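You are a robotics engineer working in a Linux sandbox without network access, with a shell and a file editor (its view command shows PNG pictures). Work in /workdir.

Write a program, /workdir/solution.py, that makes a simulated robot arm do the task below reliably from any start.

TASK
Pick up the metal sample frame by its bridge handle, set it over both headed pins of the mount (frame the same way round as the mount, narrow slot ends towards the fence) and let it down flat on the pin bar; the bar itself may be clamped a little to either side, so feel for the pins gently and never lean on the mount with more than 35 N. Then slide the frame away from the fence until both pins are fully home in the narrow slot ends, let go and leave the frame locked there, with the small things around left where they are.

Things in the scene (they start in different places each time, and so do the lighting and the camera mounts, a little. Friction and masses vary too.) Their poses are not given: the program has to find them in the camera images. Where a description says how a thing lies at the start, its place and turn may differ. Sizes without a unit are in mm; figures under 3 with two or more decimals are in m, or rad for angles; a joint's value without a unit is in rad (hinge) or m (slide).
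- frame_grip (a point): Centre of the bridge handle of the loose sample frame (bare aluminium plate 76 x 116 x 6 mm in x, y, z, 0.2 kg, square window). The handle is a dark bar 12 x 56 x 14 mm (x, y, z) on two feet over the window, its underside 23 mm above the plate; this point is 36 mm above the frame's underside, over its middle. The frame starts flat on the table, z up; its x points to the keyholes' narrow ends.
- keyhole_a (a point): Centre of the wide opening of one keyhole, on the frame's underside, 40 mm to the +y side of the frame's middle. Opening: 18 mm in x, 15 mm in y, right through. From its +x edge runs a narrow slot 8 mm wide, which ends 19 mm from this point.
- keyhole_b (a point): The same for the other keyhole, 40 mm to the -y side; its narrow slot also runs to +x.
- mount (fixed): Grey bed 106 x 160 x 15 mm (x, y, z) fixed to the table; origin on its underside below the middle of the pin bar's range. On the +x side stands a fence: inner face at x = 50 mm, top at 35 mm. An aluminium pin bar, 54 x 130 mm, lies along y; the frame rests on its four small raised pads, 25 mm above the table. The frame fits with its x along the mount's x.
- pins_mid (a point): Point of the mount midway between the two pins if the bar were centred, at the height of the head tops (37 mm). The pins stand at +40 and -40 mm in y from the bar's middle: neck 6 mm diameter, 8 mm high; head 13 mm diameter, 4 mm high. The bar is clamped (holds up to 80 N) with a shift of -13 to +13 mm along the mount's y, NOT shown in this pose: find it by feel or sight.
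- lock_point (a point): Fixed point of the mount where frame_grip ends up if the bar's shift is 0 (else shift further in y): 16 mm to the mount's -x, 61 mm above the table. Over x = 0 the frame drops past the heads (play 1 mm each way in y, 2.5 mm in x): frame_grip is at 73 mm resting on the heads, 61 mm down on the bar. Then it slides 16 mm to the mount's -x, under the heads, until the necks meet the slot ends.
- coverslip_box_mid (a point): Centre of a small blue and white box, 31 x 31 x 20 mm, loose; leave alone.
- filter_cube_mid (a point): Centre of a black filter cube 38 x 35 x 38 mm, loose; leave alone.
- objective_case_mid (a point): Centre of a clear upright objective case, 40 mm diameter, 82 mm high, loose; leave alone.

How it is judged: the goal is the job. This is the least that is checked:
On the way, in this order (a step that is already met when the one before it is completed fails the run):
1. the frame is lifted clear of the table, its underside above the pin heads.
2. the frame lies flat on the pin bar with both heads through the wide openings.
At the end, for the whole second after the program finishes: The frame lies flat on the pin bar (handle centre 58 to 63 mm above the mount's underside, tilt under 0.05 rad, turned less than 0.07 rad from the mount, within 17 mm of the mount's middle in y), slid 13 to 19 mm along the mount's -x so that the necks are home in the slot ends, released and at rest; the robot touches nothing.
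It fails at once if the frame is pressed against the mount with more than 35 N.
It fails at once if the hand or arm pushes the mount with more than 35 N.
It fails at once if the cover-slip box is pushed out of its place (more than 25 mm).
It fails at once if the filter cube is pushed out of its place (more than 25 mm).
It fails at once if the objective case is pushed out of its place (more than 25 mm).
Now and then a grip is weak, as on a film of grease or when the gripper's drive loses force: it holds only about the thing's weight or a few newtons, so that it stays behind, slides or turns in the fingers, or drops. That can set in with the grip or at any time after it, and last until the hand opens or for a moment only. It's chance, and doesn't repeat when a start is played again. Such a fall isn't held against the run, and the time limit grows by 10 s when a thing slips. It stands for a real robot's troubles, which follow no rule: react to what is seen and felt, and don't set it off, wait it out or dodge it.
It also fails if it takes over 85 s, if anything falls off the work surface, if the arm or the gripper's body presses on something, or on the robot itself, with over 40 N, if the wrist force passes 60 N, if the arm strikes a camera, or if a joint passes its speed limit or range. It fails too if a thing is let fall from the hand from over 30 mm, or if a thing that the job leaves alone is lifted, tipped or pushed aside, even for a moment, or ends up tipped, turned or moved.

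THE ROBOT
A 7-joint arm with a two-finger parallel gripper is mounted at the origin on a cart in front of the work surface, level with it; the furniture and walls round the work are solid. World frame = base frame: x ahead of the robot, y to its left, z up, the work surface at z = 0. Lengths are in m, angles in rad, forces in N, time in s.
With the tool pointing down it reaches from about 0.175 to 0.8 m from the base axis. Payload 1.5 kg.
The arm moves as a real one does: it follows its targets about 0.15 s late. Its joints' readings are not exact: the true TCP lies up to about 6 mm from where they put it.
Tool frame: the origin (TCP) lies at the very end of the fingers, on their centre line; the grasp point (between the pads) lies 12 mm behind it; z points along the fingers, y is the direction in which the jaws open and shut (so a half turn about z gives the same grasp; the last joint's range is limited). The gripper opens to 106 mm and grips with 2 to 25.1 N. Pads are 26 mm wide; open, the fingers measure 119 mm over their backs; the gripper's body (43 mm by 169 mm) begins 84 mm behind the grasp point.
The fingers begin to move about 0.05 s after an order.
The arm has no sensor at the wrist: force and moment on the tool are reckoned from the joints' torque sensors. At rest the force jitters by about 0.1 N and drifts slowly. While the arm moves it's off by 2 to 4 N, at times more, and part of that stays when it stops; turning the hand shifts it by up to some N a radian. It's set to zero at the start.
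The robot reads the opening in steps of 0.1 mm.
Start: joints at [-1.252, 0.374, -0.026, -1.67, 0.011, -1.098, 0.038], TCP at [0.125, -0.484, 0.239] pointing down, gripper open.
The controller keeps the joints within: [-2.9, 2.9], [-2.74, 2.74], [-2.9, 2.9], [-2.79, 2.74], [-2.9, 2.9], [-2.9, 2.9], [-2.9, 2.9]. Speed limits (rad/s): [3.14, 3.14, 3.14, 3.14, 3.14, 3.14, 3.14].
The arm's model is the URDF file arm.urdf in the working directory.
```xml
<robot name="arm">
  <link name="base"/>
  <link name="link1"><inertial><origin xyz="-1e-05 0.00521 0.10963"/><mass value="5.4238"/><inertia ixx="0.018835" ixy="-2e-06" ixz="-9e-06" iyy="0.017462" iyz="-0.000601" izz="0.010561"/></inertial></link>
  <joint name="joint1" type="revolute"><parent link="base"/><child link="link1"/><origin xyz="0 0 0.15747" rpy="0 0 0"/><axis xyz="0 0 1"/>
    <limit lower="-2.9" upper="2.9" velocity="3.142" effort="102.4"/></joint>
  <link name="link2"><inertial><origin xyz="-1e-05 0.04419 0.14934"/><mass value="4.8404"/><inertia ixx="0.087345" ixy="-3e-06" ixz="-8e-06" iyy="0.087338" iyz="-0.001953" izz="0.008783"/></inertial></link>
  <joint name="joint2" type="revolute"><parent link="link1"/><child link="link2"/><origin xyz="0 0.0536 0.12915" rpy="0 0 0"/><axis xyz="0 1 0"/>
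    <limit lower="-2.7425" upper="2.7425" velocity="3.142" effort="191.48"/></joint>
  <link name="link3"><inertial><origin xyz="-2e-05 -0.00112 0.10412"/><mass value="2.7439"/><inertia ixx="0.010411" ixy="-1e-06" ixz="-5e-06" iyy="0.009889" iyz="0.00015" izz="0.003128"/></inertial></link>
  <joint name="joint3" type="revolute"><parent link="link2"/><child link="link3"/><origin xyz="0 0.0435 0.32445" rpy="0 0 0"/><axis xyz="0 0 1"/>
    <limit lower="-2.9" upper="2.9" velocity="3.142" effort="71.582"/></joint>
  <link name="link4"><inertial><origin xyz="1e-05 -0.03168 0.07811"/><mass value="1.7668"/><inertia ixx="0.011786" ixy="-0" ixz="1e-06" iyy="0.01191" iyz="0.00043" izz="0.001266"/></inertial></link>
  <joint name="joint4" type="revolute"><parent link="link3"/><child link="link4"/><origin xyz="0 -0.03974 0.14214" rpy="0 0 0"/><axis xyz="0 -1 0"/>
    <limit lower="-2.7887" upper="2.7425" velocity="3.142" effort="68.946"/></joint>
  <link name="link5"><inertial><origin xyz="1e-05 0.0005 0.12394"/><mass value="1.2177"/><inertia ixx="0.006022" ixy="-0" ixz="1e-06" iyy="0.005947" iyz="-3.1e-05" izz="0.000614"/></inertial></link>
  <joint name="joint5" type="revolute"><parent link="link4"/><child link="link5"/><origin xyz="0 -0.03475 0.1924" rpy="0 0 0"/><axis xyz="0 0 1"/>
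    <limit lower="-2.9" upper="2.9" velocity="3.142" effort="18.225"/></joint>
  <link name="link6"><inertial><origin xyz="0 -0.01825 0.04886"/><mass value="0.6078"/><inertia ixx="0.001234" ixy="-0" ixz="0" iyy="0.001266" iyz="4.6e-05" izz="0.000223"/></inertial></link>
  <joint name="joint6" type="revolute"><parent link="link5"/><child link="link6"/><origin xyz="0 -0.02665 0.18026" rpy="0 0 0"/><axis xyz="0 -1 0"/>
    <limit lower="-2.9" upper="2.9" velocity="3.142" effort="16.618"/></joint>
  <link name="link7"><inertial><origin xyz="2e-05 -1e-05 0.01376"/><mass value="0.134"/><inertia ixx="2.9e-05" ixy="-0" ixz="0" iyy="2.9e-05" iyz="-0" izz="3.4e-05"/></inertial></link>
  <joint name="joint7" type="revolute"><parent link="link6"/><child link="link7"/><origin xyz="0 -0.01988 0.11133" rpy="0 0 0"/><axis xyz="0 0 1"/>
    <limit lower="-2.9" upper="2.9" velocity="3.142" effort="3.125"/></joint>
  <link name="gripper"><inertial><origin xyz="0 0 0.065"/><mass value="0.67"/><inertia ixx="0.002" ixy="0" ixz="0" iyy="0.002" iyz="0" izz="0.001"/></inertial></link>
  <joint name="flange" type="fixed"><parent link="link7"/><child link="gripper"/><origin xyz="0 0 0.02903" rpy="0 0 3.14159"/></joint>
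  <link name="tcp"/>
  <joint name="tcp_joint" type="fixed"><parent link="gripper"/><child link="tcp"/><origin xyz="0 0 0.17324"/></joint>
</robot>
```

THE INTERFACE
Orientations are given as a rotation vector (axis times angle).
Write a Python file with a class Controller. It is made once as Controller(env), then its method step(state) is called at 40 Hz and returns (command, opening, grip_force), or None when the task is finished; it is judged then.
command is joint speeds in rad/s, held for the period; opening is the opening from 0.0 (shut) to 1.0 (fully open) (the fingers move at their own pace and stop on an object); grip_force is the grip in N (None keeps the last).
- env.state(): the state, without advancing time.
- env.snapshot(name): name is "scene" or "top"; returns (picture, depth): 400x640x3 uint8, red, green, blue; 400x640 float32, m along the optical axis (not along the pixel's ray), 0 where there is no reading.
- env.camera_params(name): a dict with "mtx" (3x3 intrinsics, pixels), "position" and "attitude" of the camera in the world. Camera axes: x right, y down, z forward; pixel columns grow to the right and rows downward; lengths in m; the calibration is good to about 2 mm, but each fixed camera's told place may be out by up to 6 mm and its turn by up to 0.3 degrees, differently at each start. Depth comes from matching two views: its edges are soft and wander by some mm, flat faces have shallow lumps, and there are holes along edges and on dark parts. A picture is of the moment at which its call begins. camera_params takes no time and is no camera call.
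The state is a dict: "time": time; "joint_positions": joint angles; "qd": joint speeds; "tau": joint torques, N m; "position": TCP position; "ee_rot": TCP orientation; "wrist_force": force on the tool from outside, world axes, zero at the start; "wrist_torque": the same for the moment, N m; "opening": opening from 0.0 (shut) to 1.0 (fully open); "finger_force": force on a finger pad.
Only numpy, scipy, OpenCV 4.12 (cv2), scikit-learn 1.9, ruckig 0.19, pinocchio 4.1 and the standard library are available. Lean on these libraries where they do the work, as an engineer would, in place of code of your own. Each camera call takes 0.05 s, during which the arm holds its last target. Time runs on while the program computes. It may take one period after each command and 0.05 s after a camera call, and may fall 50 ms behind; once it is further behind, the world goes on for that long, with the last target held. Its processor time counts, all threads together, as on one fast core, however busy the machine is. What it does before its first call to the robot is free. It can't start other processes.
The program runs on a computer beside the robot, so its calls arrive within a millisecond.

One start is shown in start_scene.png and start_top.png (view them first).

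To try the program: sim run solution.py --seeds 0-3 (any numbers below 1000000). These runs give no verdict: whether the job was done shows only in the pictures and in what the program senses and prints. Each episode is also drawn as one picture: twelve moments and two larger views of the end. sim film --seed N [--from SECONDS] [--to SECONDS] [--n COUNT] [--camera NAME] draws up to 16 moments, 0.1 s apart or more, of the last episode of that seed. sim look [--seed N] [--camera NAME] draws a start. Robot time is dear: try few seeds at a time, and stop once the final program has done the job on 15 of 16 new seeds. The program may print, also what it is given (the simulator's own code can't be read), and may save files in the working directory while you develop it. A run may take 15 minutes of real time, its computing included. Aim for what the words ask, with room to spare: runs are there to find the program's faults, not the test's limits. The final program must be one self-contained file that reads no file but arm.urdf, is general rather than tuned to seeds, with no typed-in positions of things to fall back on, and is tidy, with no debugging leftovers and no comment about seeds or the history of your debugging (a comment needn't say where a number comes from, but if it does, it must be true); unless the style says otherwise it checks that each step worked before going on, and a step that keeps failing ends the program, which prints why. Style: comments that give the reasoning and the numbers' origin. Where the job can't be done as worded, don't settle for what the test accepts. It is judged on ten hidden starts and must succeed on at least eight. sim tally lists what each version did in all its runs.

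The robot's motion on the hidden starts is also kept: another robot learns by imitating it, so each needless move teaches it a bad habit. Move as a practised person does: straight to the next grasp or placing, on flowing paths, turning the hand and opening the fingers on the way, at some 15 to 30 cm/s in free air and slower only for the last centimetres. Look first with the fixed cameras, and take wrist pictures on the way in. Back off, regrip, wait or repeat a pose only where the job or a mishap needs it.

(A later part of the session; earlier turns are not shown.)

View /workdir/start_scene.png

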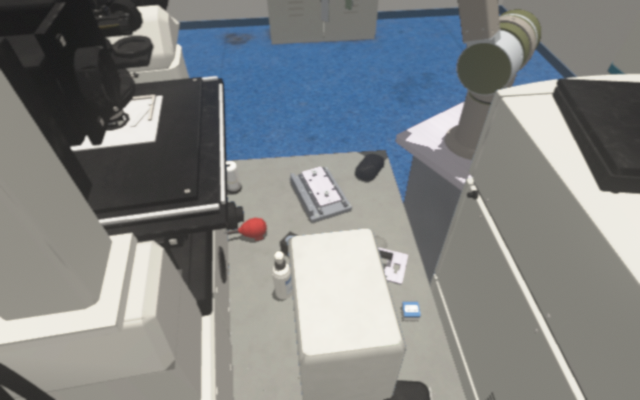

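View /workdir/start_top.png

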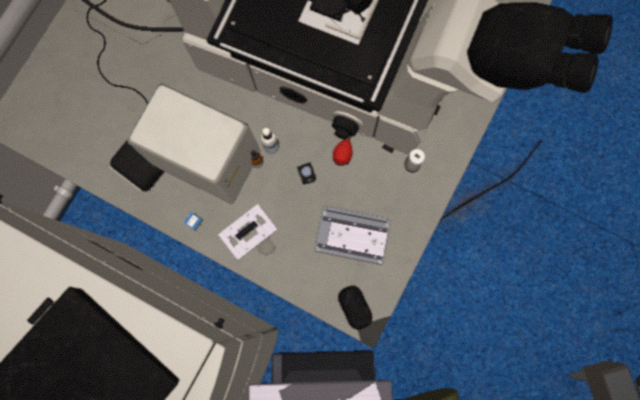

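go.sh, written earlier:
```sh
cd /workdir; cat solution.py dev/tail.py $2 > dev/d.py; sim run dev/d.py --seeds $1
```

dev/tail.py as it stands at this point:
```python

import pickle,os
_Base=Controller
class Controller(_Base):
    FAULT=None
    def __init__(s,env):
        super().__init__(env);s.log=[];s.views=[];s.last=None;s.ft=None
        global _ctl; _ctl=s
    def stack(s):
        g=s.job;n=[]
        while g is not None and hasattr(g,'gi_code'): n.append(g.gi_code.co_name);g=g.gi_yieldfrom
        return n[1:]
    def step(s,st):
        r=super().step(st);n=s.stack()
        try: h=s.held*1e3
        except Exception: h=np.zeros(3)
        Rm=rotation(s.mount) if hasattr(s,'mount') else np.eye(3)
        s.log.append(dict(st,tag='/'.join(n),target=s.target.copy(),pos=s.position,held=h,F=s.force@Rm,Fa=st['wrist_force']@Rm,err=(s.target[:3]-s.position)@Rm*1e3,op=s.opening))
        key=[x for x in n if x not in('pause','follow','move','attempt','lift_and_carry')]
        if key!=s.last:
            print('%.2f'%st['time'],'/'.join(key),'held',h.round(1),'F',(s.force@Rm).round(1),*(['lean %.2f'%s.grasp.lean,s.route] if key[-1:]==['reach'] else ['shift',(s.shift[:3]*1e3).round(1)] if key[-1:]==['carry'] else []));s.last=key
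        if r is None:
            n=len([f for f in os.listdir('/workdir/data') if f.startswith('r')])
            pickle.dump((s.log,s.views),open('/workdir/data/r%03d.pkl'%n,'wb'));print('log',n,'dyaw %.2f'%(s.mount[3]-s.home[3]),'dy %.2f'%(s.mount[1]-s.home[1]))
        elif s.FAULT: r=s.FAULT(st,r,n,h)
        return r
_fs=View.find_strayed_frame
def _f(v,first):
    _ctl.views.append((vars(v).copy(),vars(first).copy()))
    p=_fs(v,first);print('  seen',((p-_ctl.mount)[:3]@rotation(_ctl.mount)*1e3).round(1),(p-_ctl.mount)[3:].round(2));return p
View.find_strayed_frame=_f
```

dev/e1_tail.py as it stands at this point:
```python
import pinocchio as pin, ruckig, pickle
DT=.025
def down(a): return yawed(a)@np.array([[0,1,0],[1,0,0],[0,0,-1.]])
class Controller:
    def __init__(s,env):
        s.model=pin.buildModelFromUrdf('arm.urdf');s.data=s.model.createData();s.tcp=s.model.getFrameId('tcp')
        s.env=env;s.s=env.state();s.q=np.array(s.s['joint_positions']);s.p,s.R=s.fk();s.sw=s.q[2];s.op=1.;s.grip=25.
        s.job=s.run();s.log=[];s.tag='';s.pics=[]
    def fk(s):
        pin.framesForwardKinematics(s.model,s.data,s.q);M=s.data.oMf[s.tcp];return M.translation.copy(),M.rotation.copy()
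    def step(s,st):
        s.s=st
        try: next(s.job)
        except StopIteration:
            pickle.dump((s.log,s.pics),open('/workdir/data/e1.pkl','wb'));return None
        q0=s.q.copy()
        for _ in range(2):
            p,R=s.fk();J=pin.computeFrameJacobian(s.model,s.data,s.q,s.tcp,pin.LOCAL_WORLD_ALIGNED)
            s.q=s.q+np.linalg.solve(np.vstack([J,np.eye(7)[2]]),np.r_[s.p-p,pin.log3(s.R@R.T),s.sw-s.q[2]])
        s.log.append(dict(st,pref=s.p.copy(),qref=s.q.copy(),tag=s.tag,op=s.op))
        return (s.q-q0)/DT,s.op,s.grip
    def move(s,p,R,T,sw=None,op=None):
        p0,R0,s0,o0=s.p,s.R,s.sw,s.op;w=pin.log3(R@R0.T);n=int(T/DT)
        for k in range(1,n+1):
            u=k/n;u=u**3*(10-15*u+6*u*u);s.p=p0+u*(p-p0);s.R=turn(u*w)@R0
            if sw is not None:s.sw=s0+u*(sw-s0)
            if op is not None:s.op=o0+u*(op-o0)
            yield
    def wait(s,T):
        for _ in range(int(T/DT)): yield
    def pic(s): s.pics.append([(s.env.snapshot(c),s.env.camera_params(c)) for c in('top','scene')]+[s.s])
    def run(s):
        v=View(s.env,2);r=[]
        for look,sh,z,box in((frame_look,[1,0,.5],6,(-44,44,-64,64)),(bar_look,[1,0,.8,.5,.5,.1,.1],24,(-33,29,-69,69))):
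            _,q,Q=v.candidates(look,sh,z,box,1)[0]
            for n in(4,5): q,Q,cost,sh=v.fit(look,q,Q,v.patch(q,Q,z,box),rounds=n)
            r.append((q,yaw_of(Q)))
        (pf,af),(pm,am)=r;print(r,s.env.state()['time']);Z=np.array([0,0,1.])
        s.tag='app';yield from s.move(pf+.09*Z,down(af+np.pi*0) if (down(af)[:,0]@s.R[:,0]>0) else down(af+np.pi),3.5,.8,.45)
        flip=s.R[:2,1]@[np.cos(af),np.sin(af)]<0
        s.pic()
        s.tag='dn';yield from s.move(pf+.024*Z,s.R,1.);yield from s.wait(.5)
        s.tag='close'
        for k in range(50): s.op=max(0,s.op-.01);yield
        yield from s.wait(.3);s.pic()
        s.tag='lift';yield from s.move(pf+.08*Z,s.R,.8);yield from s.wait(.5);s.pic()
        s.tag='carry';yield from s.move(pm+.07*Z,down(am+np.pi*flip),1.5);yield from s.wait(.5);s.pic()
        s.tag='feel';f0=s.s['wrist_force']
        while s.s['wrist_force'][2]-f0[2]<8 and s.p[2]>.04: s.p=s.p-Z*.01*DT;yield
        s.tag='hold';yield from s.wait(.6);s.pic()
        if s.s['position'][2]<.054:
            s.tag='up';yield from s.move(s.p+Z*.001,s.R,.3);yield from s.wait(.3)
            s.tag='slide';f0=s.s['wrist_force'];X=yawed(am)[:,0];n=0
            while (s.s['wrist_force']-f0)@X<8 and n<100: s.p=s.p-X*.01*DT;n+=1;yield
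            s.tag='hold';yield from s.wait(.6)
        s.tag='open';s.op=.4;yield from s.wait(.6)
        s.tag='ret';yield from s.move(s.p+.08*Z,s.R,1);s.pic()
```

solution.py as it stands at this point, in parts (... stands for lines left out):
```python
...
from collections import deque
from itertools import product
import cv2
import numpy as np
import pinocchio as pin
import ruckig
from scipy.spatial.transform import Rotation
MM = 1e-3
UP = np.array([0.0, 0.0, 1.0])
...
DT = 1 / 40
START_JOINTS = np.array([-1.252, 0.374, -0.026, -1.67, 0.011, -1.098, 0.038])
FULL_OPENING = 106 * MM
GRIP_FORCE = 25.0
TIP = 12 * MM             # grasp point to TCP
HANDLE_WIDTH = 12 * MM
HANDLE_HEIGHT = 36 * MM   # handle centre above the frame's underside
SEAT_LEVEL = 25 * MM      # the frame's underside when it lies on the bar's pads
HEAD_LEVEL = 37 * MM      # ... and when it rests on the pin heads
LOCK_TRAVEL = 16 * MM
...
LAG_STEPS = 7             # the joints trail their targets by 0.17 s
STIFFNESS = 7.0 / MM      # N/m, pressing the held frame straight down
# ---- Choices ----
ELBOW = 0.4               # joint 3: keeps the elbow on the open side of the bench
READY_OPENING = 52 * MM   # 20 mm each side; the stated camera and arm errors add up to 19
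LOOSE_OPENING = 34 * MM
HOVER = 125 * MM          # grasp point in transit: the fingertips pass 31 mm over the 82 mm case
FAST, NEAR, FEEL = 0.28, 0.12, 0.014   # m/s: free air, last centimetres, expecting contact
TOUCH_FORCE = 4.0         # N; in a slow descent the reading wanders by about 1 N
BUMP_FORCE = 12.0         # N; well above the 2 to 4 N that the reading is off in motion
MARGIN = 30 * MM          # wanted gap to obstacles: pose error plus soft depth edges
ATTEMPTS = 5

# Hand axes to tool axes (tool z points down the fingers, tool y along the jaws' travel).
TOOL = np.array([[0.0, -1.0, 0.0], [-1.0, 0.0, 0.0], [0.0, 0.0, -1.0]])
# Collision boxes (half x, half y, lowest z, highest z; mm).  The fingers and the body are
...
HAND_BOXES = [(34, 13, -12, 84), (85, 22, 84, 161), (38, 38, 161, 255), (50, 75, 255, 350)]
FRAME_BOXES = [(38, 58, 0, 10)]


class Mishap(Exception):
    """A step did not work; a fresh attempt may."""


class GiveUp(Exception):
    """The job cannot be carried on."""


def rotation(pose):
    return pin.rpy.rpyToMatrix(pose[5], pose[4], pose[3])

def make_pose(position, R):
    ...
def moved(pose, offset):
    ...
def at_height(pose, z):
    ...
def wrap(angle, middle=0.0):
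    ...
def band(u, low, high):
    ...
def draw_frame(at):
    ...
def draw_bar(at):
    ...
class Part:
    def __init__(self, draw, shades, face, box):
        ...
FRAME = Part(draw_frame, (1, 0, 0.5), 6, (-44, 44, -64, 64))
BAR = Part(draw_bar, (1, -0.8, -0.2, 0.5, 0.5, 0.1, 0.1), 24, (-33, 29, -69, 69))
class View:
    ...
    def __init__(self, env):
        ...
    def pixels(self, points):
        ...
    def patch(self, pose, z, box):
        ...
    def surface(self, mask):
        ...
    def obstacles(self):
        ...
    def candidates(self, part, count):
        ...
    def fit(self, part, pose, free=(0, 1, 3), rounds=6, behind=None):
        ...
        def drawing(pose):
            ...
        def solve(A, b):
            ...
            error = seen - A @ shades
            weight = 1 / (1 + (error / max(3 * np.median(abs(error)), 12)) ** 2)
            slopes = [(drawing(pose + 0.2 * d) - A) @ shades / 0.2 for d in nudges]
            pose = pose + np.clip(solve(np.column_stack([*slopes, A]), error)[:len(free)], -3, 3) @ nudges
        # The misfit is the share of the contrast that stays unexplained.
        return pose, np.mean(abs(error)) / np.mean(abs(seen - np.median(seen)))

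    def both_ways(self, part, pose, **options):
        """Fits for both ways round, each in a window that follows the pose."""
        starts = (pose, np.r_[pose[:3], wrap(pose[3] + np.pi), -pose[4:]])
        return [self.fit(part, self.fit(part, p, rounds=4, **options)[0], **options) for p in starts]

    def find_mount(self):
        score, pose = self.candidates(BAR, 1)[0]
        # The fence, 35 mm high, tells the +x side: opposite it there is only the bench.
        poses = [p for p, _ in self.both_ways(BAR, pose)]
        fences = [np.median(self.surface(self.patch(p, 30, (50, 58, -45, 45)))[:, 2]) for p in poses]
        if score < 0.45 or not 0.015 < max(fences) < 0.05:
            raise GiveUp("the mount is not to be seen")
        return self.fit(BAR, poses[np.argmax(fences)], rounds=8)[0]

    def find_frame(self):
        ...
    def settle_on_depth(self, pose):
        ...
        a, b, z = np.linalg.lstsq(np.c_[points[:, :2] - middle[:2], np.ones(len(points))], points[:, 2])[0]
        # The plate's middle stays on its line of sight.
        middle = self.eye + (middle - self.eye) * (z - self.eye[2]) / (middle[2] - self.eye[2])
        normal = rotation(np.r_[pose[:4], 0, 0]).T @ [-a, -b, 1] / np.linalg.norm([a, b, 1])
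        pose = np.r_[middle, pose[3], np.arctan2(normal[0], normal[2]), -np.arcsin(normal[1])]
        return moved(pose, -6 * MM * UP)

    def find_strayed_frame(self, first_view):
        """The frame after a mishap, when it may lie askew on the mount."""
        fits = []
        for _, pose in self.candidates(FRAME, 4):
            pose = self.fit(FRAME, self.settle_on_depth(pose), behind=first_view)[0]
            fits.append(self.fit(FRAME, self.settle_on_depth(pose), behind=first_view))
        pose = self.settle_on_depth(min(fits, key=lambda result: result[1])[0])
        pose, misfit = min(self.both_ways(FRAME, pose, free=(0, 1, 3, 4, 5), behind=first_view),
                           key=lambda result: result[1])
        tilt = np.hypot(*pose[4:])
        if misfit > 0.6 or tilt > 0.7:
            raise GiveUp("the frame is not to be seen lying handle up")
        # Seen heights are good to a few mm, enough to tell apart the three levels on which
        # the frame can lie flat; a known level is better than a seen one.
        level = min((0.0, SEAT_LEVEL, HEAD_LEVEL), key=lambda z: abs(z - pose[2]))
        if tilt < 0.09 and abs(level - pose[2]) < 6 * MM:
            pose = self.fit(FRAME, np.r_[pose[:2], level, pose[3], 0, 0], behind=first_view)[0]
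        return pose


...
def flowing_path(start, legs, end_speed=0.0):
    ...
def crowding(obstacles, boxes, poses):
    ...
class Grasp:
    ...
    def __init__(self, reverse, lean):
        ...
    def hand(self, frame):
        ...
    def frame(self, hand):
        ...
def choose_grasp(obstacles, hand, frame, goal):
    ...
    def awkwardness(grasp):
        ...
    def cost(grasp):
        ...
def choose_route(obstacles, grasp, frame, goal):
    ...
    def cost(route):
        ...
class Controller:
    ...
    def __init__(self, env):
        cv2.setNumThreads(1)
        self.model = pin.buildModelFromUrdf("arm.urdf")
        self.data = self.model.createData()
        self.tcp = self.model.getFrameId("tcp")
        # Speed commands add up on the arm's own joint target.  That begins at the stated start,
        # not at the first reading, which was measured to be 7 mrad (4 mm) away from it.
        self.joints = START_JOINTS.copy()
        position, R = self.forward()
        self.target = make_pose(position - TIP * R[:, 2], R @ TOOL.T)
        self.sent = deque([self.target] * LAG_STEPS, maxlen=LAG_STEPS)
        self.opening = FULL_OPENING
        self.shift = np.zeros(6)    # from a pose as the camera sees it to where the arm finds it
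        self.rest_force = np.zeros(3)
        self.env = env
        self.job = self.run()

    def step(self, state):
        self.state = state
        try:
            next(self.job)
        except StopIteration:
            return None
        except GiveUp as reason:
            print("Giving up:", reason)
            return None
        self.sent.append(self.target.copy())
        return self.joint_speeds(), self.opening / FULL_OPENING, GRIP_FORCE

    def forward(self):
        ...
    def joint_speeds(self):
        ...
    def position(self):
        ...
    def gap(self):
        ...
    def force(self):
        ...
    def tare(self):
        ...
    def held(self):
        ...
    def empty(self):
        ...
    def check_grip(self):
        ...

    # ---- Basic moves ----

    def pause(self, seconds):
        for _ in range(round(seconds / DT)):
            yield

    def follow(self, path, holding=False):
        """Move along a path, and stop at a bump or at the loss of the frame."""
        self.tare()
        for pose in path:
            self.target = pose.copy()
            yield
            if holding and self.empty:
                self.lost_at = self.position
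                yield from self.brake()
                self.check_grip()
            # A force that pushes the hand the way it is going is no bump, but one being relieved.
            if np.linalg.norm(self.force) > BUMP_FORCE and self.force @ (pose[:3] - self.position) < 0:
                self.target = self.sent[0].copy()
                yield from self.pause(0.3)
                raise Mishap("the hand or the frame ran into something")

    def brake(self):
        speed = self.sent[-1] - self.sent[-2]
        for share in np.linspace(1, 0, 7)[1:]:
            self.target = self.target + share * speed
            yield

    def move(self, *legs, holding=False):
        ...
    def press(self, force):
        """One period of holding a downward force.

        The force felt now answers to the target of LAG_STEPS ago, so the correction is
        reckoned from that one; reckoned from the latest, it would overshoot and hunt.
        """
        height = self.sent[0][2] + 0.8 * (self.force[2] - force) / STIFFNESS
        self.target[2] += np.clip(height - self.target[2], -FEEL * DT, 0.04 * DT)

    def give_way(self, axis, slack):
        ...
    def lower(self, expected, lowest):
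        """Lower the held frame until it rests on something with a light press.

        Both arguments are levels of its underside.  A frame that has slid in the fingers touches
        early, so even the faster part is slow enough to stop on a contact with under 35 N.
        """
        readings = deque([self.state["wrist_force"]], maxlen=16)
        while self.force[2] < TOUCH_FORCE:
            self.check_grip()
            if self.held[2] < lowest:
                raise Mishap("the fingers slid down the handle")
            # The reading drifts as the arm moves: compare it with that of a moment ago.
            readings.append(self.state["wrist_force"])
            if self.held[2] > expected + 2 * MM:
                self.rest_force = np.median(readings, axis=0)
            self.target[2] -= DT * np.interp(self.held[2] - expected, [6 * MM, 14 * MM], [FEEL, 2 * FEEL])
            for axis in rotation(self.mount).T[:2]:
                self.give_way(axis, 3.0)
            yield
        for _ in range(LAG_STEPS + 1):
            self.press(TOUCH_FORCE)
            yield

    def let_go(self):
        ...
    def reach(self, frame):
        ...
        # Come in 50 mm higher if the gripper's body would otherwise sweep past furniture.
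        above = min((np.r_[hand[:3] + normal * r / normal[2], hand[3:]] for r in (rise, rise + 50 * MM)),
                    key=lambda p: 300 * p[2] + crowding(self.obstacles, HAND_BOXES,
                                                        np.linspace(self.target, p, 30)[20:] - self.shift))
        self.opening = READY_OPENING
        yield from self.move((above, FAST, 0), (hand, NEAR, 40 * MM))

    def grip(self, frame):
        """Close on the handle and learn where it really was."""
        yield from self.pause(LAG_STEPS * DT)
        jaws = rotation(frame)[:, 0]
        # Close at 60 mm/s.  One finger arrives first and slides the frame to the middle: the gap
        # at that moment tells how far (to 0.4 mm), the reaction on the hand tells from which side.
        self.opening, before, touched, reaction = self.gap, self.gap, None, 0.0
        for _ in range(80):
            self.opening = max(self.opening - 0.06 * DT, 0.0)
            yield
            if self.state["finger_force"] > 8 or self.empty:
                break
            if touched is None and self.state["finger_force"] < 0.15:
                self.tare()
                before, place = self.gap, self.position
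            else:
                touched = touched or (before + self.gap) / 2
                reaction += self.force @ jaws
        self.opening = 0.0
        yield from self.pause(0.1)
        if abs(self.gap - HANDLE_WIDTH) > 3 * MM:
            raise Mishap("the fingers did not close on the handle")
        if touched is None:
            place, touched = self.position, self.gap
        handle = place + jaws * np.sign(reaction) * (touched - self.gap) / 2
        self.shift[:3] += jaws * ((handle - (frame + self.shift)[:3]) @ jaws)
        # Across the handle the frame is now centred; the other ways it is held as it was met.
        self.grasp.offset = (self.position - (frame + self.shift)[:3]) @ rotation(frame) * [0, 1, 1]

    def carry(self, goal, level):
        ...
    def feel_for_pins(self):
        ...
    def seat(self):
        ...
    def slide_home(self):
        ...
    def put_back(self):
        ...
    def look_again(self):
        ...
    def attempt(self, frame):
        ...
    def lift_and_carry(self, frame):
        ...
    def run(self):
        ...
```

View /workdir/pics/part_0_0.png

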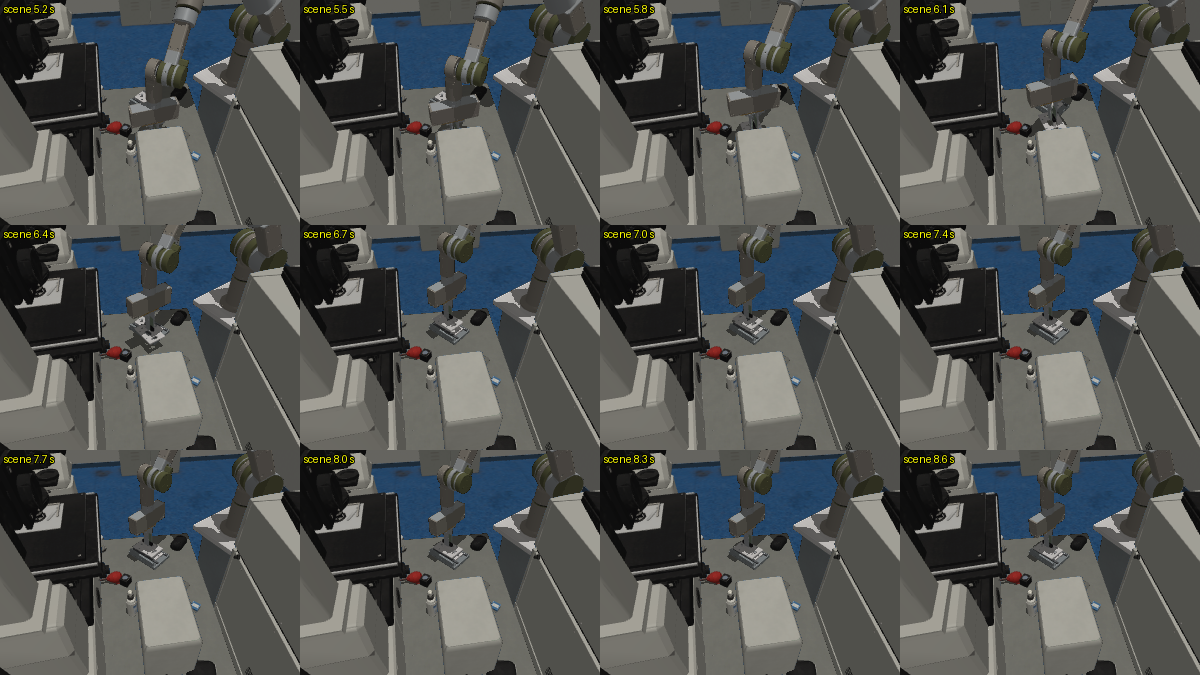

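```bash
cd /workdir; python - <<'E'
s=open('/workdir/solution.py').read()
def rep(a,b):
    global s
    assert s.count(a)==1,(s.count(a),a)
    s=s.replace(a,b)
def between(a,b,new):
    global s
    i=s.index(a);j=s.index(b,i) if b else len(s);s=s[:i]+new+s[j:]
rep('''class GiveUp(Exception):''','''class Snag(Mishap):
    """A mishap that leaves the frame lying on the mount, perhaps hooked: it must not be lifted blindly."""


class GiveUp(Exception):''')
rep("BUMP_FORCE = 12.0         # N; well above the 2 to 4 N that the reading is off in motion",
    "BUMP_FORCE = 13.0         # N; twice the frame's weight plus the 4 N that the reading is off in motion")
between("    def both_ways(self","    def find_mount",'''    def both_ways(self, part, pose):
        """Fits of a flat part for both ways round, each in a window that follows the pose."""
        starts = (pose, np.r_[pose[:3], wrap(pose[3] + np.pi), 0, 0])
        return [self.fit(part, self.fit(part, start, rounds=4)[0]) for start in starts]

''')
between("    def find_strayed_frame","        tilt = np.hypot",'''    def find_strayed_frame(self, first_view, last_yaw):
        """The frame after a mishap, when it may lie askew on the mount.

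        Its keyholes hardly show against the bright bar, so the way round is taken from
        how it was last held: a short fall does not spin it by a quarter turn.
        """
        fits = []
        for _, pose in self.candidates(FRAME, 4):
            pose[3] = last_yaw + wrap(2 * (pose[3] - last_yaw)) / 2
            pose = self.fit(FRAME, self.settle_on_depth(pose), behind=first_view)[0]
            fits.append(self.fit(FRAME, self.settle_on_depth(pose), behind=first_view))
        pose = self.settle_on_depth(min(fits, key=lambda result: result[1])[0])
        pose, misfit = self.fit(FRAME, pose, free=(0, 1, 3, 4, 5), rounds=10, behind=first_view)
''')
rep('''        self.rest_force = np.zeros(3)
        self.env = env
''','''        self.rest_force = np.zeros(3)
        self.env, self.state = env, None
        self.first_view = self.obstacles = self.mount = self.home = None    # from the first look
        self.grasp = self.route = self.lost_at = None                       # of the current attempt
''')
between("    def follow(self","    def brake",'''    def follow(self, path, holding=False):
        """Move along a path, and stop at a bump or at the loss of the frame."""
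        for pose in path:
            self.target = pose.copy()
            yield
            if holding and self.empty:
                self.lost_at = self.position
                yield from self.brake()
                self.check_grip()
            # A force that pushes the hand the way it is going is no bump, but one being relieved.
            force = np.array(self.state["wrist_force"])
            if np.linalg.norm(force) > BUMP_FORCE and force @ (pose[:3] - self.position) < 0:
                self.target = self.sent[0].copy()
                yield from self.pause(0.3)
                raise Mishap("the hand or the frame ran into something")

''')
rep("np.clip(height - self.target[2], -FEEL * DT, 0.04 * DT)","np.clip(0.5 * (height - self.target[2]), -FEEL * DT, 0.04 * DT)")
rep("0.8 * (self.force[2] - force)","(self.force[2] - force)")
rep('raise Mishap("the fingers slid down the handle")','raise Snag("the fingers slid down the handle")')
rep("for _ in range(LAG_STEPS + 1):\n            self.press(TOUCH_FORCE)","for _ in range(LAG_STEPS):\n            self.press(TOUCH_FORCE)")
between("    def grip(self",None,'''    def close(self):
        """Close on the handle; returns a point on the handle's mid-plane as it lay before.

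        One finger arrives first and slides the frame to the middle.  The gap at that moment
        tells how far (to 0.4 mm at 60 mm/s), the reaction on the hand tells from which side.
        """
        jaws = rotation(self.target)[:, 0]
        self.opening, free_gap, place = self.gap, self.gap, self.position
        touch_gap, reaction = None, 0.0
        self.tare()
        # Moving fingers trail the order by 7 mm; at 12 mm they have been stopped.
        while self.opening > max(self.gap - 12 * MM, 0.0) and self.state["finger_force"] < GRIP_FORCE / 2:
            self.opening = max(self.opening - 0.06 * DT, 0.0)
            yield
            if touch_gap is None and self.state["finger_force"] < 0.15:
                self.tare()
                free_gap, place = self.gap, self.position
            else:
                touch_gap = touch_gap or (free_gap + self.gap) / 2
                reaction += (self.force @ jaws) * (self.gap > HANDLE_WIDTH + 0.5 * MM)
        self.opening = 0.0
        yield from self.pause(0.1)
        if abs(self.gap - HANDLE_WIDTH) > 3 * MM:
            raise Snag("the fingers did not close on the handle")
        return place + jaws * np.sign(reaction) * ((touch_gap or self.gap) - self.gap) / 2

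    def grip(self, frame):
        """Grip the frame at the pose where the arm expects it; returns how far off it lay."""
        yield from self.pause(LAG_STEPS * DT)
        handle = yield from self.close()
        if self.state["finger_force"] < GRIP_FORCE / 2:
            print("The grip feels weak: gripping again.")
            yield from self.let_go()
            yield from self.close()
        # Across the handle the frame is now centred; the other ways it is held as it was met.
        R = rotation(frame)
        self.grasp.offset = (self.position - frame[:3]) @ R * [0, 1, 1]
        return R[:, 0] * ((handle - moved(frame, self.grasp.offset)[:3]) @ R[:, 0])

    def regrip(self, frame):
        """Open and take a fresh hold of a frame that lies right under the hand."""
        yield from self.let_go()
        hand = self.grasp.hand(frame)
        yield from self.move((at_height(hand, self.target[2]), NEAR, 0), (hand, NEAR, 0))
        yield from self.grip(frame)

    def carry(self, goal, level):
        """Lift the frame, take it over the goal and come down to the level, still sinking."""
        frame = self.grasp.frame(self.target)
        height, bow = self.route
        legs = []
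        if frame[2] > 10 * MM:
            # On the mount it may be hooked under a head: creep until it is past the pins' 12 mm.
            legs.append((self.grasp.hand(at_height(frame, frame[2] + 14 * MM)), FEEL, 0))
        # The way across begins 20 mm below the top, when the frame is over its low neighbours.
        raised = self.grasp.hand(at_height(frame, max(height, frame[2] + 35 * MM)))
        over = self.grasp.hand(at_height(goal + self.shift, height))
        legs.append((raised, 1.5 * NEAR, 0))
        if bow:
            legs += [((raised + over) / 2 - np.r_[bow, np.zeros(5)], FAST, 20 * MM), (over, FAST, 50 * MM)]
        else:
            legs.append((over, FAST, 20 * MM))
        legs.append((self.grasp.hand(at_height(goal + self.shift, level)), NEAR, 12 * MM))
        yield from self.follow(flowing_path(self.target, legs, 2 * FEEL), holding=True)
        self.tare()

    def carry_to_pins(self):
        """Carry the frame over the pins; if it stays behind at the lift, grip it again on the spot."""
        for _ in range(3):
            start = np.r_[self.position, self.target[3:]]
            try:
                yield from self.carry(self.mount, HEAD_LEVEL + 18 * MM)
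                return
            except Mishap:
                # The fingertips leave the handle after 19 mm and need some 15 mm more to shut:
                # a frame lost within that has hardly left its place.
                if not self.empty or np.linalg.norm(self.lost_at - start[:3]) > 35 * MM:
                    raise
            print("The frame stayed behind: gripping again.")
            yield from self.regrip(self.grasp.frame(start))
        raise Snag("the frame keeps staying behind")

    def feel_for_pins(self):
        """Slide the frame lightly over the heads until it drops.

        The openings leave 2 mm in y and 5 mm in x, so the sweeps run along y, in rows 3.5 mm
        apart, nearest first.  Friction makes the frame trail its target by up to 3 mm, so a sweep
        ends when the frame has arrived, not the target.  It is moved only while it presses on the
        heads: as soon as they stop carrying it, it halts and sinks.
        """
        sweeps = [(0, 0), (0, 4), (0, -4), (3.5, -4), (3.5, 4), (0, 7), (-3.5, 4), (-3.5, -4), (0, -7),
                  (7, -4), (7, 4), (-7, 4), (-7, -4)]
        corners = self.position[:2] + np.array(sweeps) * MM @ rotation(self.mount)[:2, :2].T
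        level = self.held[2]
        for begin, end in zip(corners, corners[1:]):
            along = (end - begin) / np.linalg.norm(end - begin)
            across = np.array([-along[1], along[0]])
            for _ in range(120):
                self.check_grip()
                if self.held[2] < level - 1.5 * MM:
                    self.target[:2] = self.position[:2]
                    return
                if (self.position[:2] - end) @ along > 0 or self.force[:2] @ along < -9:
                    break
                self.press(TOUCH_FORCE)
                # Take up the first 2 mm of lead quickly: the frame does not move before that.
                lead = (self.target[:2] - self.position[:2]) @ along
                speed = np.interp(lead, [1 * MM, 2.5 * MM], [0.025, 0.009])
                speed *= np.interp(self.force[2], [1.0, TOUCH_FORCE - 1], [0.0, 1.0])
                self.target[:2] += along * speed * DT + across * 0.15 * ((end - self.target[:2]) @ across)
                yield
        self.target[:2] = self.position[:2]
        raise Mishap("the openings did not find the heads")

    def seat(self):
        """Let the frame down over both heads onto the bar."""
        lowest = SEAT_LEVEL - 5 * MM
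        yield from self.lower(HEAD_LEVEL, lowest)
        if self.held[2] > HEAD_LEVEL + 6 * MM:
            raise Mishap("the frame touched too early: it has shifted in the fingers")
        # Felt levels are good to 2 mm and a slip makes them read high, never low.  So a first
        # touch 4 mm below the head tops is past them, and so is a drop by most of the pins' 12 mm.
        through = max(HEAD_LEVEL - 4 * MM, self.held[2] - 8 * MM)
        for _ in range(3):
            if self.held[2] < through:
                # Ease off to a bare touch on the pads, so that friction does not pass for the stop.
                self.target[2] = self.sent[0][2] + (self.force[2] - 1.5) / STIFFNESS
                return
            yield from self.feel_for_pins()
            yield from self.lower(HEAD_LEVEL, lowest)
        raise Snag("the frame sticks on the heads")

    def slide(self, entry):
        """Draw the frame away from the fence until the necks meet the slot ends.

        `entry` is the x at which the heads went through, within 2.5 mm of the openings' middle.
        So a neck can catch on the mouth of its slot up to 11.5 mm on, and is home 13.5 to 18.5 mm on.
        """
        x_axis, y_axis, _ = rotation(self.mount).T
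        for _ in range(120):
            self.check_grip()
            if self.gap > HANDLE_WIDTH + 3 * MM:
                raise Snag("the fingers gave way in the slide")
            travel, push = entry - self.held[0], self.force @ x_axis
            if travel > LOCK_TRAVEL + 8 * MM:
                raise Mishap("the slide met no stop: the frame is not on the pins")
            if push > 7 and travel > 13 * MM:
                self.target[:3] += x_axis * ((self.position - self.target[:3]) @ x_axis)
                yield from self.pause(0.1)
                return
            speed = np.interp(travel, [8 * MM, 12 * MM], [0.025, FEEL]) * np.clip((12 - push) / 4, -1, 1)
            self.target[:3] -= x_axis * speed * DT
            self.give_way(y_axis, 2.0)
            yield
        raise Snag("the frame sticks before the slot ends")

    def slide_home(self, entry):
        """Slide the frame home.  If that snags, letting go lays it flat and ends a weak grip."""
        try:
            yield from self.slide(entry)
        except Snag as snag:
            print(f"Gripping again: {snag}.")
            yield from self.regrip(at_height(self.grasp.frame(np.r_[self.position, self.target[3:]]), SEAT_LEVEL))
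            self.tare()
            yield from self.slide(entry)

    def put_back(self):
        """Set the frame down where it came from, where it lies flat and can be gripped afresh."""
        self.route = choose_route(self.obstacles, self.grasp, self.grasp.frame(self.target), self.home)
        yield from self.carry(self.home, 28 * MM)
        yield from self.lower(0.0, -10 * MM)

    def look_again(self):
        """Open, swing the hand out of the top camera's way and find the frame."""
        last_yaw = self.grasp.frame(self.target)[3]
        yield from self.let_go()
        raised = at_height(self.target, max(HOVER + 15 * MM, self.target[2] + 40 * MM))
        # Half a radian towards the start side takes arm and wrist off both places in the picture.
        bearing = min(np.arctan2(p[1], p[0]) for p in (self.target, self.mount, self.home)) - 0.5
        yaw = raised[3] + (bearing - np.arctan2(raised[1], raised[0])) / 2
        aside = np.array([0.42 * np.cos(bearing), 0.42 * np.sin(bearing), raised[2], yaw, 0, 0])
        yield from self.move((raised, 1.5 * NEAR, 0), (aside, FAST, 20 * MM))
        yield from self.pause(LAG_STEPS * DT)
        return View(self.env).find_strayed_frame(self.first_view, last_yaw)

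    def attempt(self, frame):
        """Take the frame from where it was seen towards the locked place; True when it is there."""
        flat = not frame[4:].any()
        x, y, _ = (frame - self.mount)[:3] @ rotation(self.mount)
        on_pins = (flat and frame[2] == SEAT_LEVEL and abs(y) < 6 * MM and -20 * MM < x < 8 * MM
                   and abs(wrap(frame[3] - self.mount[3])) < 0.15)
        goal = self.mount if flat else self.home
        self.grasp = choose_grasp(self.obstacles, self.target, frame, at_height(goal, SEAT_LEVEL))
        self.route = choose_route(self.obstacles, self.grasp, frame, goal)
        yield from self.reach(frame)
        miss = yield from self.grip(frame + self.shift)
        if not flat:
            # A tilt is not seen well enough to set the frame on the pins from this grip.
            yield from self.put_back()
            return False
        self.shift[:3] += miss
        if on_pins:
            in_line = moved(self.mount + self.shift, [self.held[0], 0, self.held[2]])
            yield from self.move((self.grasp.hand(in_line), FEEL, 0), holding=True)
            self.tare()
            yield from self.slide_home(0.0)
        else:
            yield from self.carry_to_pins()
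            yield from self.seat()
            yield from self.slide_home(self.held[0])
        return True

    def recover(self, mishap):
        """Part with the frame safely: one that is still held, and free, goes back to the table."""
        print(f"At {self.state['time']:.1f} s: {mishap}.")
        if self.opening == 0 and not self.empty and not isinstance(mishap, Snag):
            try:
                yield from self.put_back()
            except Mishap as second:
                print(f"While putting the frame back: {second}.")

    def run(self):
        self.first_view = View(self.env)
        self.mount = self.first_view.find_mount()
        self.home = frame = self.first_view.find_frame()
        self.obstacles = self.first_view.obstacles()
        for number in range(ATTEMPTS):
            if number:
                frame = yield from self.look_again()
            try:
                if (yield from self.attempt(frame)):
                    break
            except Mishap as mishap:
                yield from self.recover(mishap)
        else:
            raise GiveUp(f"the frame is not locked after {ATTEMPTS} attempts")
        yield from self.let_go()
        yield from self.move((at_height(self.target, self.target[2] + 60 * MM), NEAR, 0))
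        yield from self.pause(LAG_STEPS * DT)
        print("The frame is locked.")
''')
rep("        except GiveUp as reason:","        except (GiveUp, Mishap) as reason:")
open('/workdir/solution.py','w').write(s)
t=open('/workdir/dev/tail.py').read()
t=t.replace("def _f(v,first):","def _f(v,first,y):").replace("vars(first).copy()))","vars(first).copy(),y))").replace("_fs(v,first)","_fs(v,first,y)")
t=t.replace("'lift_and_carry')","'carry_to_pins','close','slide_home','recover','run')")
t=t.replace("    def stack(s):","    def run(s):\n        yield from super().run()\n        yield from s.look_again()\n    def stack(s):")
t=t.replace("'dy %.2f'%(s.mount[1]-s.home[1]))","'dbear %.2f'%(np.arctan2(s.mount[1],s.mount[0])-np.arctan2(s.home[1],s.home[0])),'maxF %.1f'%max(np.linalg.norm(l['wrist_force']) for l in s.log if l['tag'].endswith('follow')))")
open('/workdir/dev/tail.py','w').write(t)
E
bash dev/go.sh 0-11 | grep -v -e look_again -e drawn -e printed -e ' grip held' -e '  held' | cut -c1-150
```

```text
seed 0: ran (16.27 s, 0.42 s of it while the program computed)
  peaks (forces smoothed over 0.04 s; joint_speed as a share of its limit): {'wrist_N': 12.21, 'joint_speed': 0.39}
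    0.00 reach held [-418.8 -281.3  210.9] F [0. 0. 0.] lean 0.00 (0.065, 0.0)
    5.04 carry held [142.7 156.5   0. ] F [-1.4 -0.1  0.7] shift [-6.6  2.5  0. ]
    6.79 seat/lower held [ 2.5 -0.2 62.9] F [0. 0. 0.]
    7.97 seat/feel_for_pins held [ 0.3 -0.4 36.9] F [-0.2  1.4  8.8]
    9.27 seat/lower held [ 0.6  4.1 35.4] F [-0.5 -2.1  1.9]
    10.22 slide held [ 1.2  5.8 25.4] F [-1.7  1.3  9. ]
    11.82 let_go held [-18.5   3.6  26.8] F [ 6.8 -1.4 -6.6]
    The frame is locked.
      seen [-17.    0.7  25. ] [-0.  0.  0.]
    log 7 dyaw 0.57 dbear -0.36 maxF 5.8
seed 1: ran (14.68 s, 0.51 s of it while the program computed)
  peaks (forces smoothed over 0.04 s; joint_speed as a share of its limit): {'wrist_N': 9.98, 'joint_speed': 0.34}
    0.00 reach held [-241.7 -653.1  210.9] F [0. 0. 0.] lean 0.00 (0.065, 0.0)
    4.43 carry held [  42.1 -206.6    0. ] F [0.4 0.6 1. ] shift [ 2.1 -0.6  0. ]
    6.18 seat/lower held [-0.2 -1.2 60.5] F [0. 0. 0.]
    8.23 slide held [ 0.4  0.3 24.8] F [-1.6 -0.8 10.1]
    9.48 let_go held [-17.9  -0.7  25.1] F [ 7.8 -3.7 -1.8]
    The frame is locked.
      seen [-17.2   1.2  25. ] [-0.  0.  0.]
    log 5 dyaw 0.05 dbear 0.41 maxF 6.2
seed 2: ran (15.57 s, 0.49 s of it while the program computed)
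  peaks (forces smoothed over 0.04 s; joint_speed as a share of its limit): {'wrist_N': 7.75, 'joint_speed': 0.26}
    0.00 reach held [-457.6 -304.4  210.9] F [0. 0. 0.] lean 0.00 (0.065, 0.0)
    5.03 carry held [-21.6 239.1   0. ] F [ 0.6 -0.5 -0.8] shift [-9.4 -3.4  0. ]
    6.88 seat/lower held [-1.2  1.1 60.1] F [0. 0. 0.]
    8.12 seat/feel_for_pins held [ 0.3 -0.3 36.3] F [-1.4  0.8  8.2]
    8.70 seat/lower held [-0.   4.7 34.7] F [ 1.3 -4.9 -2.9]
    9.80 slide held [ 0.3  5.5 24.6] F [-1.7  0.3  8.9]
    10.95 let_go held [-16.7   3.9  24.8] F [ 7.5 -2.7 -0.5]
    The frame is locked.
      seen [-16.9   1.2  25. ] [-0.  0.  0.]
    log 6 dyaw -0.26 dbear -0.43 maxF 4.0
seed 3: ran (14.66 s, 0.53 s of it while the program computed)
  peaks (forces smoothed over 0.04 s; joint_speed as a share of its limit): {'wrist_N': 10.49, 'joint_speed': 0.29}
    0.00 reach held [-216.8 -639.6  210.9] F [0. 0. 0.] lean 0.00 (0.065, 0.0)
    4.61 carry held [ 133.2 -178.7    0. ] F [-0.7 -0.6  0.8] shift [-4.8  0.   0. ]
    6.41 seat/lower held [ 1.9 -0.3 62.1] F [0. 0. 0.]
    8.43 slide held [ 0.6  0.2 25.3] F [-1.9 -0.2 10.9]
    9.58 let_go held [-17.5  -0.7  25.5] F [ 7.8 -2.9 -2.3]
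    The frame is locked.
      seen [-17.2   1.4  25. ] [-0.  0.  0.]
    log 4 dyaw -0.18 dbear 0.40 maxF 6.1
seed 4: ran (14.62 s, 0.34 s of it while the program computed)
  peaks (forces smoothed over 0.04 s; joint_speed as a share of its limit): {'wrist_N': 10.22, 'joint_speed': 0.27}
    0.00 reach held [-361.2 -320.8  210.9] F [0. 0. 0.] lean 0.00 (0.065, 0.0)
    4.90 carry held [ 20.4 267.3   0. ] F [ 1.  -0.7  0.6] shift [0.2 0.  0. ]
    6.85 seat/lower held [-0.9  0.7 60.4] F [0. 0. 0.]
    8.93 slide held [ 0.3 -0.2 24.8] F [-2.2  2.2 11.1]
    10.07 let_go held [-15.2   0.3  25.1] F [ 6.8 -0.8 -0.6]
    The frame is locked.
      seen [-16.7  -1.2  25. ] [0. 0. 0.]
    log 8 dyaw -0.22 dbear -0.53 maxF 4.5
seed 5: ran (14.46 s, 0.48 s of it while the program computed)
  peaks (forces smoothed over 0.04 s; joint_speed as a share of its limit): {'wrist_N': 10.98, 'joint_speed': 0.4}
    0.00 reach held [-390.3 -487.3  210.9] F [0. 0. 0.] lean 0.00 (0.065, 0.0)
    4.15 carry held [ -45.1 -204.8    0. ] F [-0.5 -0.3  0.6] shift [-2.3  1.   0. ]
    5.90 seat/lower held [-0.4 -1.1 60.6] F [0. 0. 0.]
    7.95 slide held [ 0.4 -0.1 24.8] F [-4.1  0.5 11.6]
    9.40 let_go held [-19.1  -0.7  25.7] F [ 6.3 -2.7 -3.3]
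    The frame is locked.
      seen [-16.6   1.   25. ] [0. 0. 0.]
    log 9 dyaw 0.56 dbear 0.47 maxF 5.1
seed 6: ran (16.16 s, 0.46 s of it while the program computed)
  peaks (forces smoothed over 0.04 s; joint_speed as a share of its limit): {'wrist_N': 11.06, 'joint_speed': 0.26}
    0.00 reach held [-418.8 -288.8  211.1] F [0. 0. 0.] lean 0.10 (0.065, 0.0)
    5.06 carry held [ 93.6 215.8   0. ] F [-0.  -0.2 -0.9] shift [-4.8 -0.5  0. ]
    6.91 seat/lower held [ 0.7  0.8 61. ] F [0. 0. 0.]
    8.11 seat/feel_for_pins held [ 0.3 -0.4 36.6] F [-1.   1.6  9.5]
    9.36 seat/lower held [ 0.7  4.2 35.1] F [-0.4 -1.7  0.4]
    10.33 slide held [ 0.4  5.3 25.1] F [-1.4  3.9 11. ]
    11.68 let_go held [-17.3   4.   26. ] F [ 6.6 -2.3 -5.8]
    The frame is locked.
      seen [-17.1   1.3  25. ] [0. 0. 0.]
    log 10 dyaw 0.13 dbear -0.47 maxF 4.1
seed 7: ran (15.86 s, 0.43 s of it while the program computed)
  peaks (forces smoothed over 0.04 s; joint_speed as a share of its limit): {'wrist_N': 8.82, 'joint_speed': 0.31}
    0.00 reach held [-277.5 -404.4  210.9] F [0. 0. 0.] lean 0.00 (0.065, 0.0)
    5.03 carry held [ 10.5 236.1   0. ] F [-0.2 -1.2  1. ] shift [-6.3  0.4  0. ]
    6.88 seat/lower held [ 0.4  0.5 61.1] F [0. 0. 0.]
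    8.08 seat/feel_for_pins held [ 0.4 -0.3 36.5] F [-1.4  0.4  7.9]
    9.21 seat/lower held [ 0.7  4.6 35. ] F [-0.4 -2.6  0.4]
    10.23 slide held [ 1.1  4.8 24.6] F [-1.2 -0.6  6.3]
    11.41 let_go held [-17.9   4.3  24.2] F [ 7.6 -3.8 -3.7]
    The frame is locked.
      seen [-17.1   0.6  25. ] [0. 0. 0.]
    log 11 dyaw -0.10 dbear -0.47 maxF 3.8
seed 8: ran (16.38 s, 0.38 s of it while the program computed)
  peaks (forces smoothed over 0.04 s; joint_speed as a share of its limit): {'wrist_N': 7.9, 'joint_speed': 0.2}
    0.00 reach held [-280.9 -460.6  213.8] F [0. 0. 0.] lean 0.40 (0.065, 0.03)
    5.11 carry held [-46.7 258.9   0. ] F [-0.4 -0.6  0.8] shift [-4.8  0.   0. ]
    7.13 seat/lower held [-1.3  1.4 60.3] F [0. 0. 0.]
    8.33 seat/feel_for_pins held [ 0.3 -0.2 36.7] F [-1.3 -2.2  8.5]
    9.63 seat/lower held [ 0.7  4.6 35.1] F [-0.7 -2.7  0.9]
    10.66 slide held [ 0.4  6.7 25. ] F [-1.8 -1.1  9.6]
    11.88 let_go held [-17.3   3.6  25.2] F [ 7.  -0.   2.8]
    The frame is locked.
      seen [-16.8   0.4  25. ] [-0.  0.  0.]
    log 13 dyaw -0.22 dbear -0.50 maxF 6.2
seed 9: ran (13.9 s, 0.4 s of it while the program computed)
  peaks (forces smoothed over 0.04 s; joint_speed as a share of its limit): {'wrist_N': 7.77, 'joint_speed': 0.29}
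    0.00 reach held [-421.8 -527.   210.9] F [0. 0. 0.] lean 0.00 (0.065, 0.0)
    4.43 carry held [-114.5  -39.6    0. ] F [-1.3  1.4 -0.1] shift [-11.9  -1.7   0. ]
    5.86 seat/lower held [-2.8 -0.9 59.1] F [0. 0. 0.]
    7.93 slide held [ 0.3  0.1 24.2] F [-1.9  0.6  7.6]
    9.13 let_go held [-16.8   0.   24.5] F [ 6.6 -0.6  1.4]
    The frame is locked.
      seen [-17.1   0.4  25. ] [-0.  0.  0.]
    log 12 dyaw -0.18 dbear 0.07 maxF 5.8
seed 10: ran (14.68 s, 0.63 s of it while the program computed)
  peaks (forces smoothed over 0.04 s; joint_speed as a share of its limit): {'wrist_N': 8.86, 'joint_speed': 0.29}
    0.00 reach held [-518.1 -432.3  210.9] F [0. 0. 0.] lean 0.00 (0.065, 0.0)
    4.35 carry held [-126.6 -179.7    0. ] F [-0.5  0.5 -0.5] shift [-4.1 -0.5  0. ]
    6.12 seat/lower held [-1.6 -0.6 60. ] F [0. 0. 0.]
    8.20 slide held [ 0.3  0.1 24.4] F [-2.6  1.5  9.4]
    9.47 let_go held [-18.   -0.7  24.7] F [ 7.2 -3.3 -2.4]
    The frame is locked.
      seen [-17.2   1.1  25. ] [0. 0. 0.]
    log 14 dyaw 0.11 dbear 0.42 maxF 4.5
seed 11: ran (14.56 s, 0.48 s of it while the program computed)
  peaks (forces smoothed over 0.04 s; joint_speed as a share of its limit): {'wrist_N': 7.66, 'joint_speed': 0.29}
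    0.00 reach held [-312.5 -576.2  210.9] F [0. 0. 0.] lean 0.00 (0.065, 0.0)
    4.50 carry held [  72.7 -194.     0. ] F [ 0.8 -0.2  0.8] shift [ 3.7 -0.3  0. ]
    6.22 seat/lower held [ 1.3 -0.6 61.8] F [0. 0. 0.]
    8.25 slide held [ 0.3  0.1 25.1] F [-1.3 -0.8  9.3]
    9.47 let_go held [-17.5  -0.   25.5] F [ 6.7 -2.6  0.3]
    The frame is locked.
      seen [126.   33.4  -6.5] [-0.81  0.15 -0.26]
    log 15 dyaw -0.07 dbear 0.36 maxF 3.7
12 run
```

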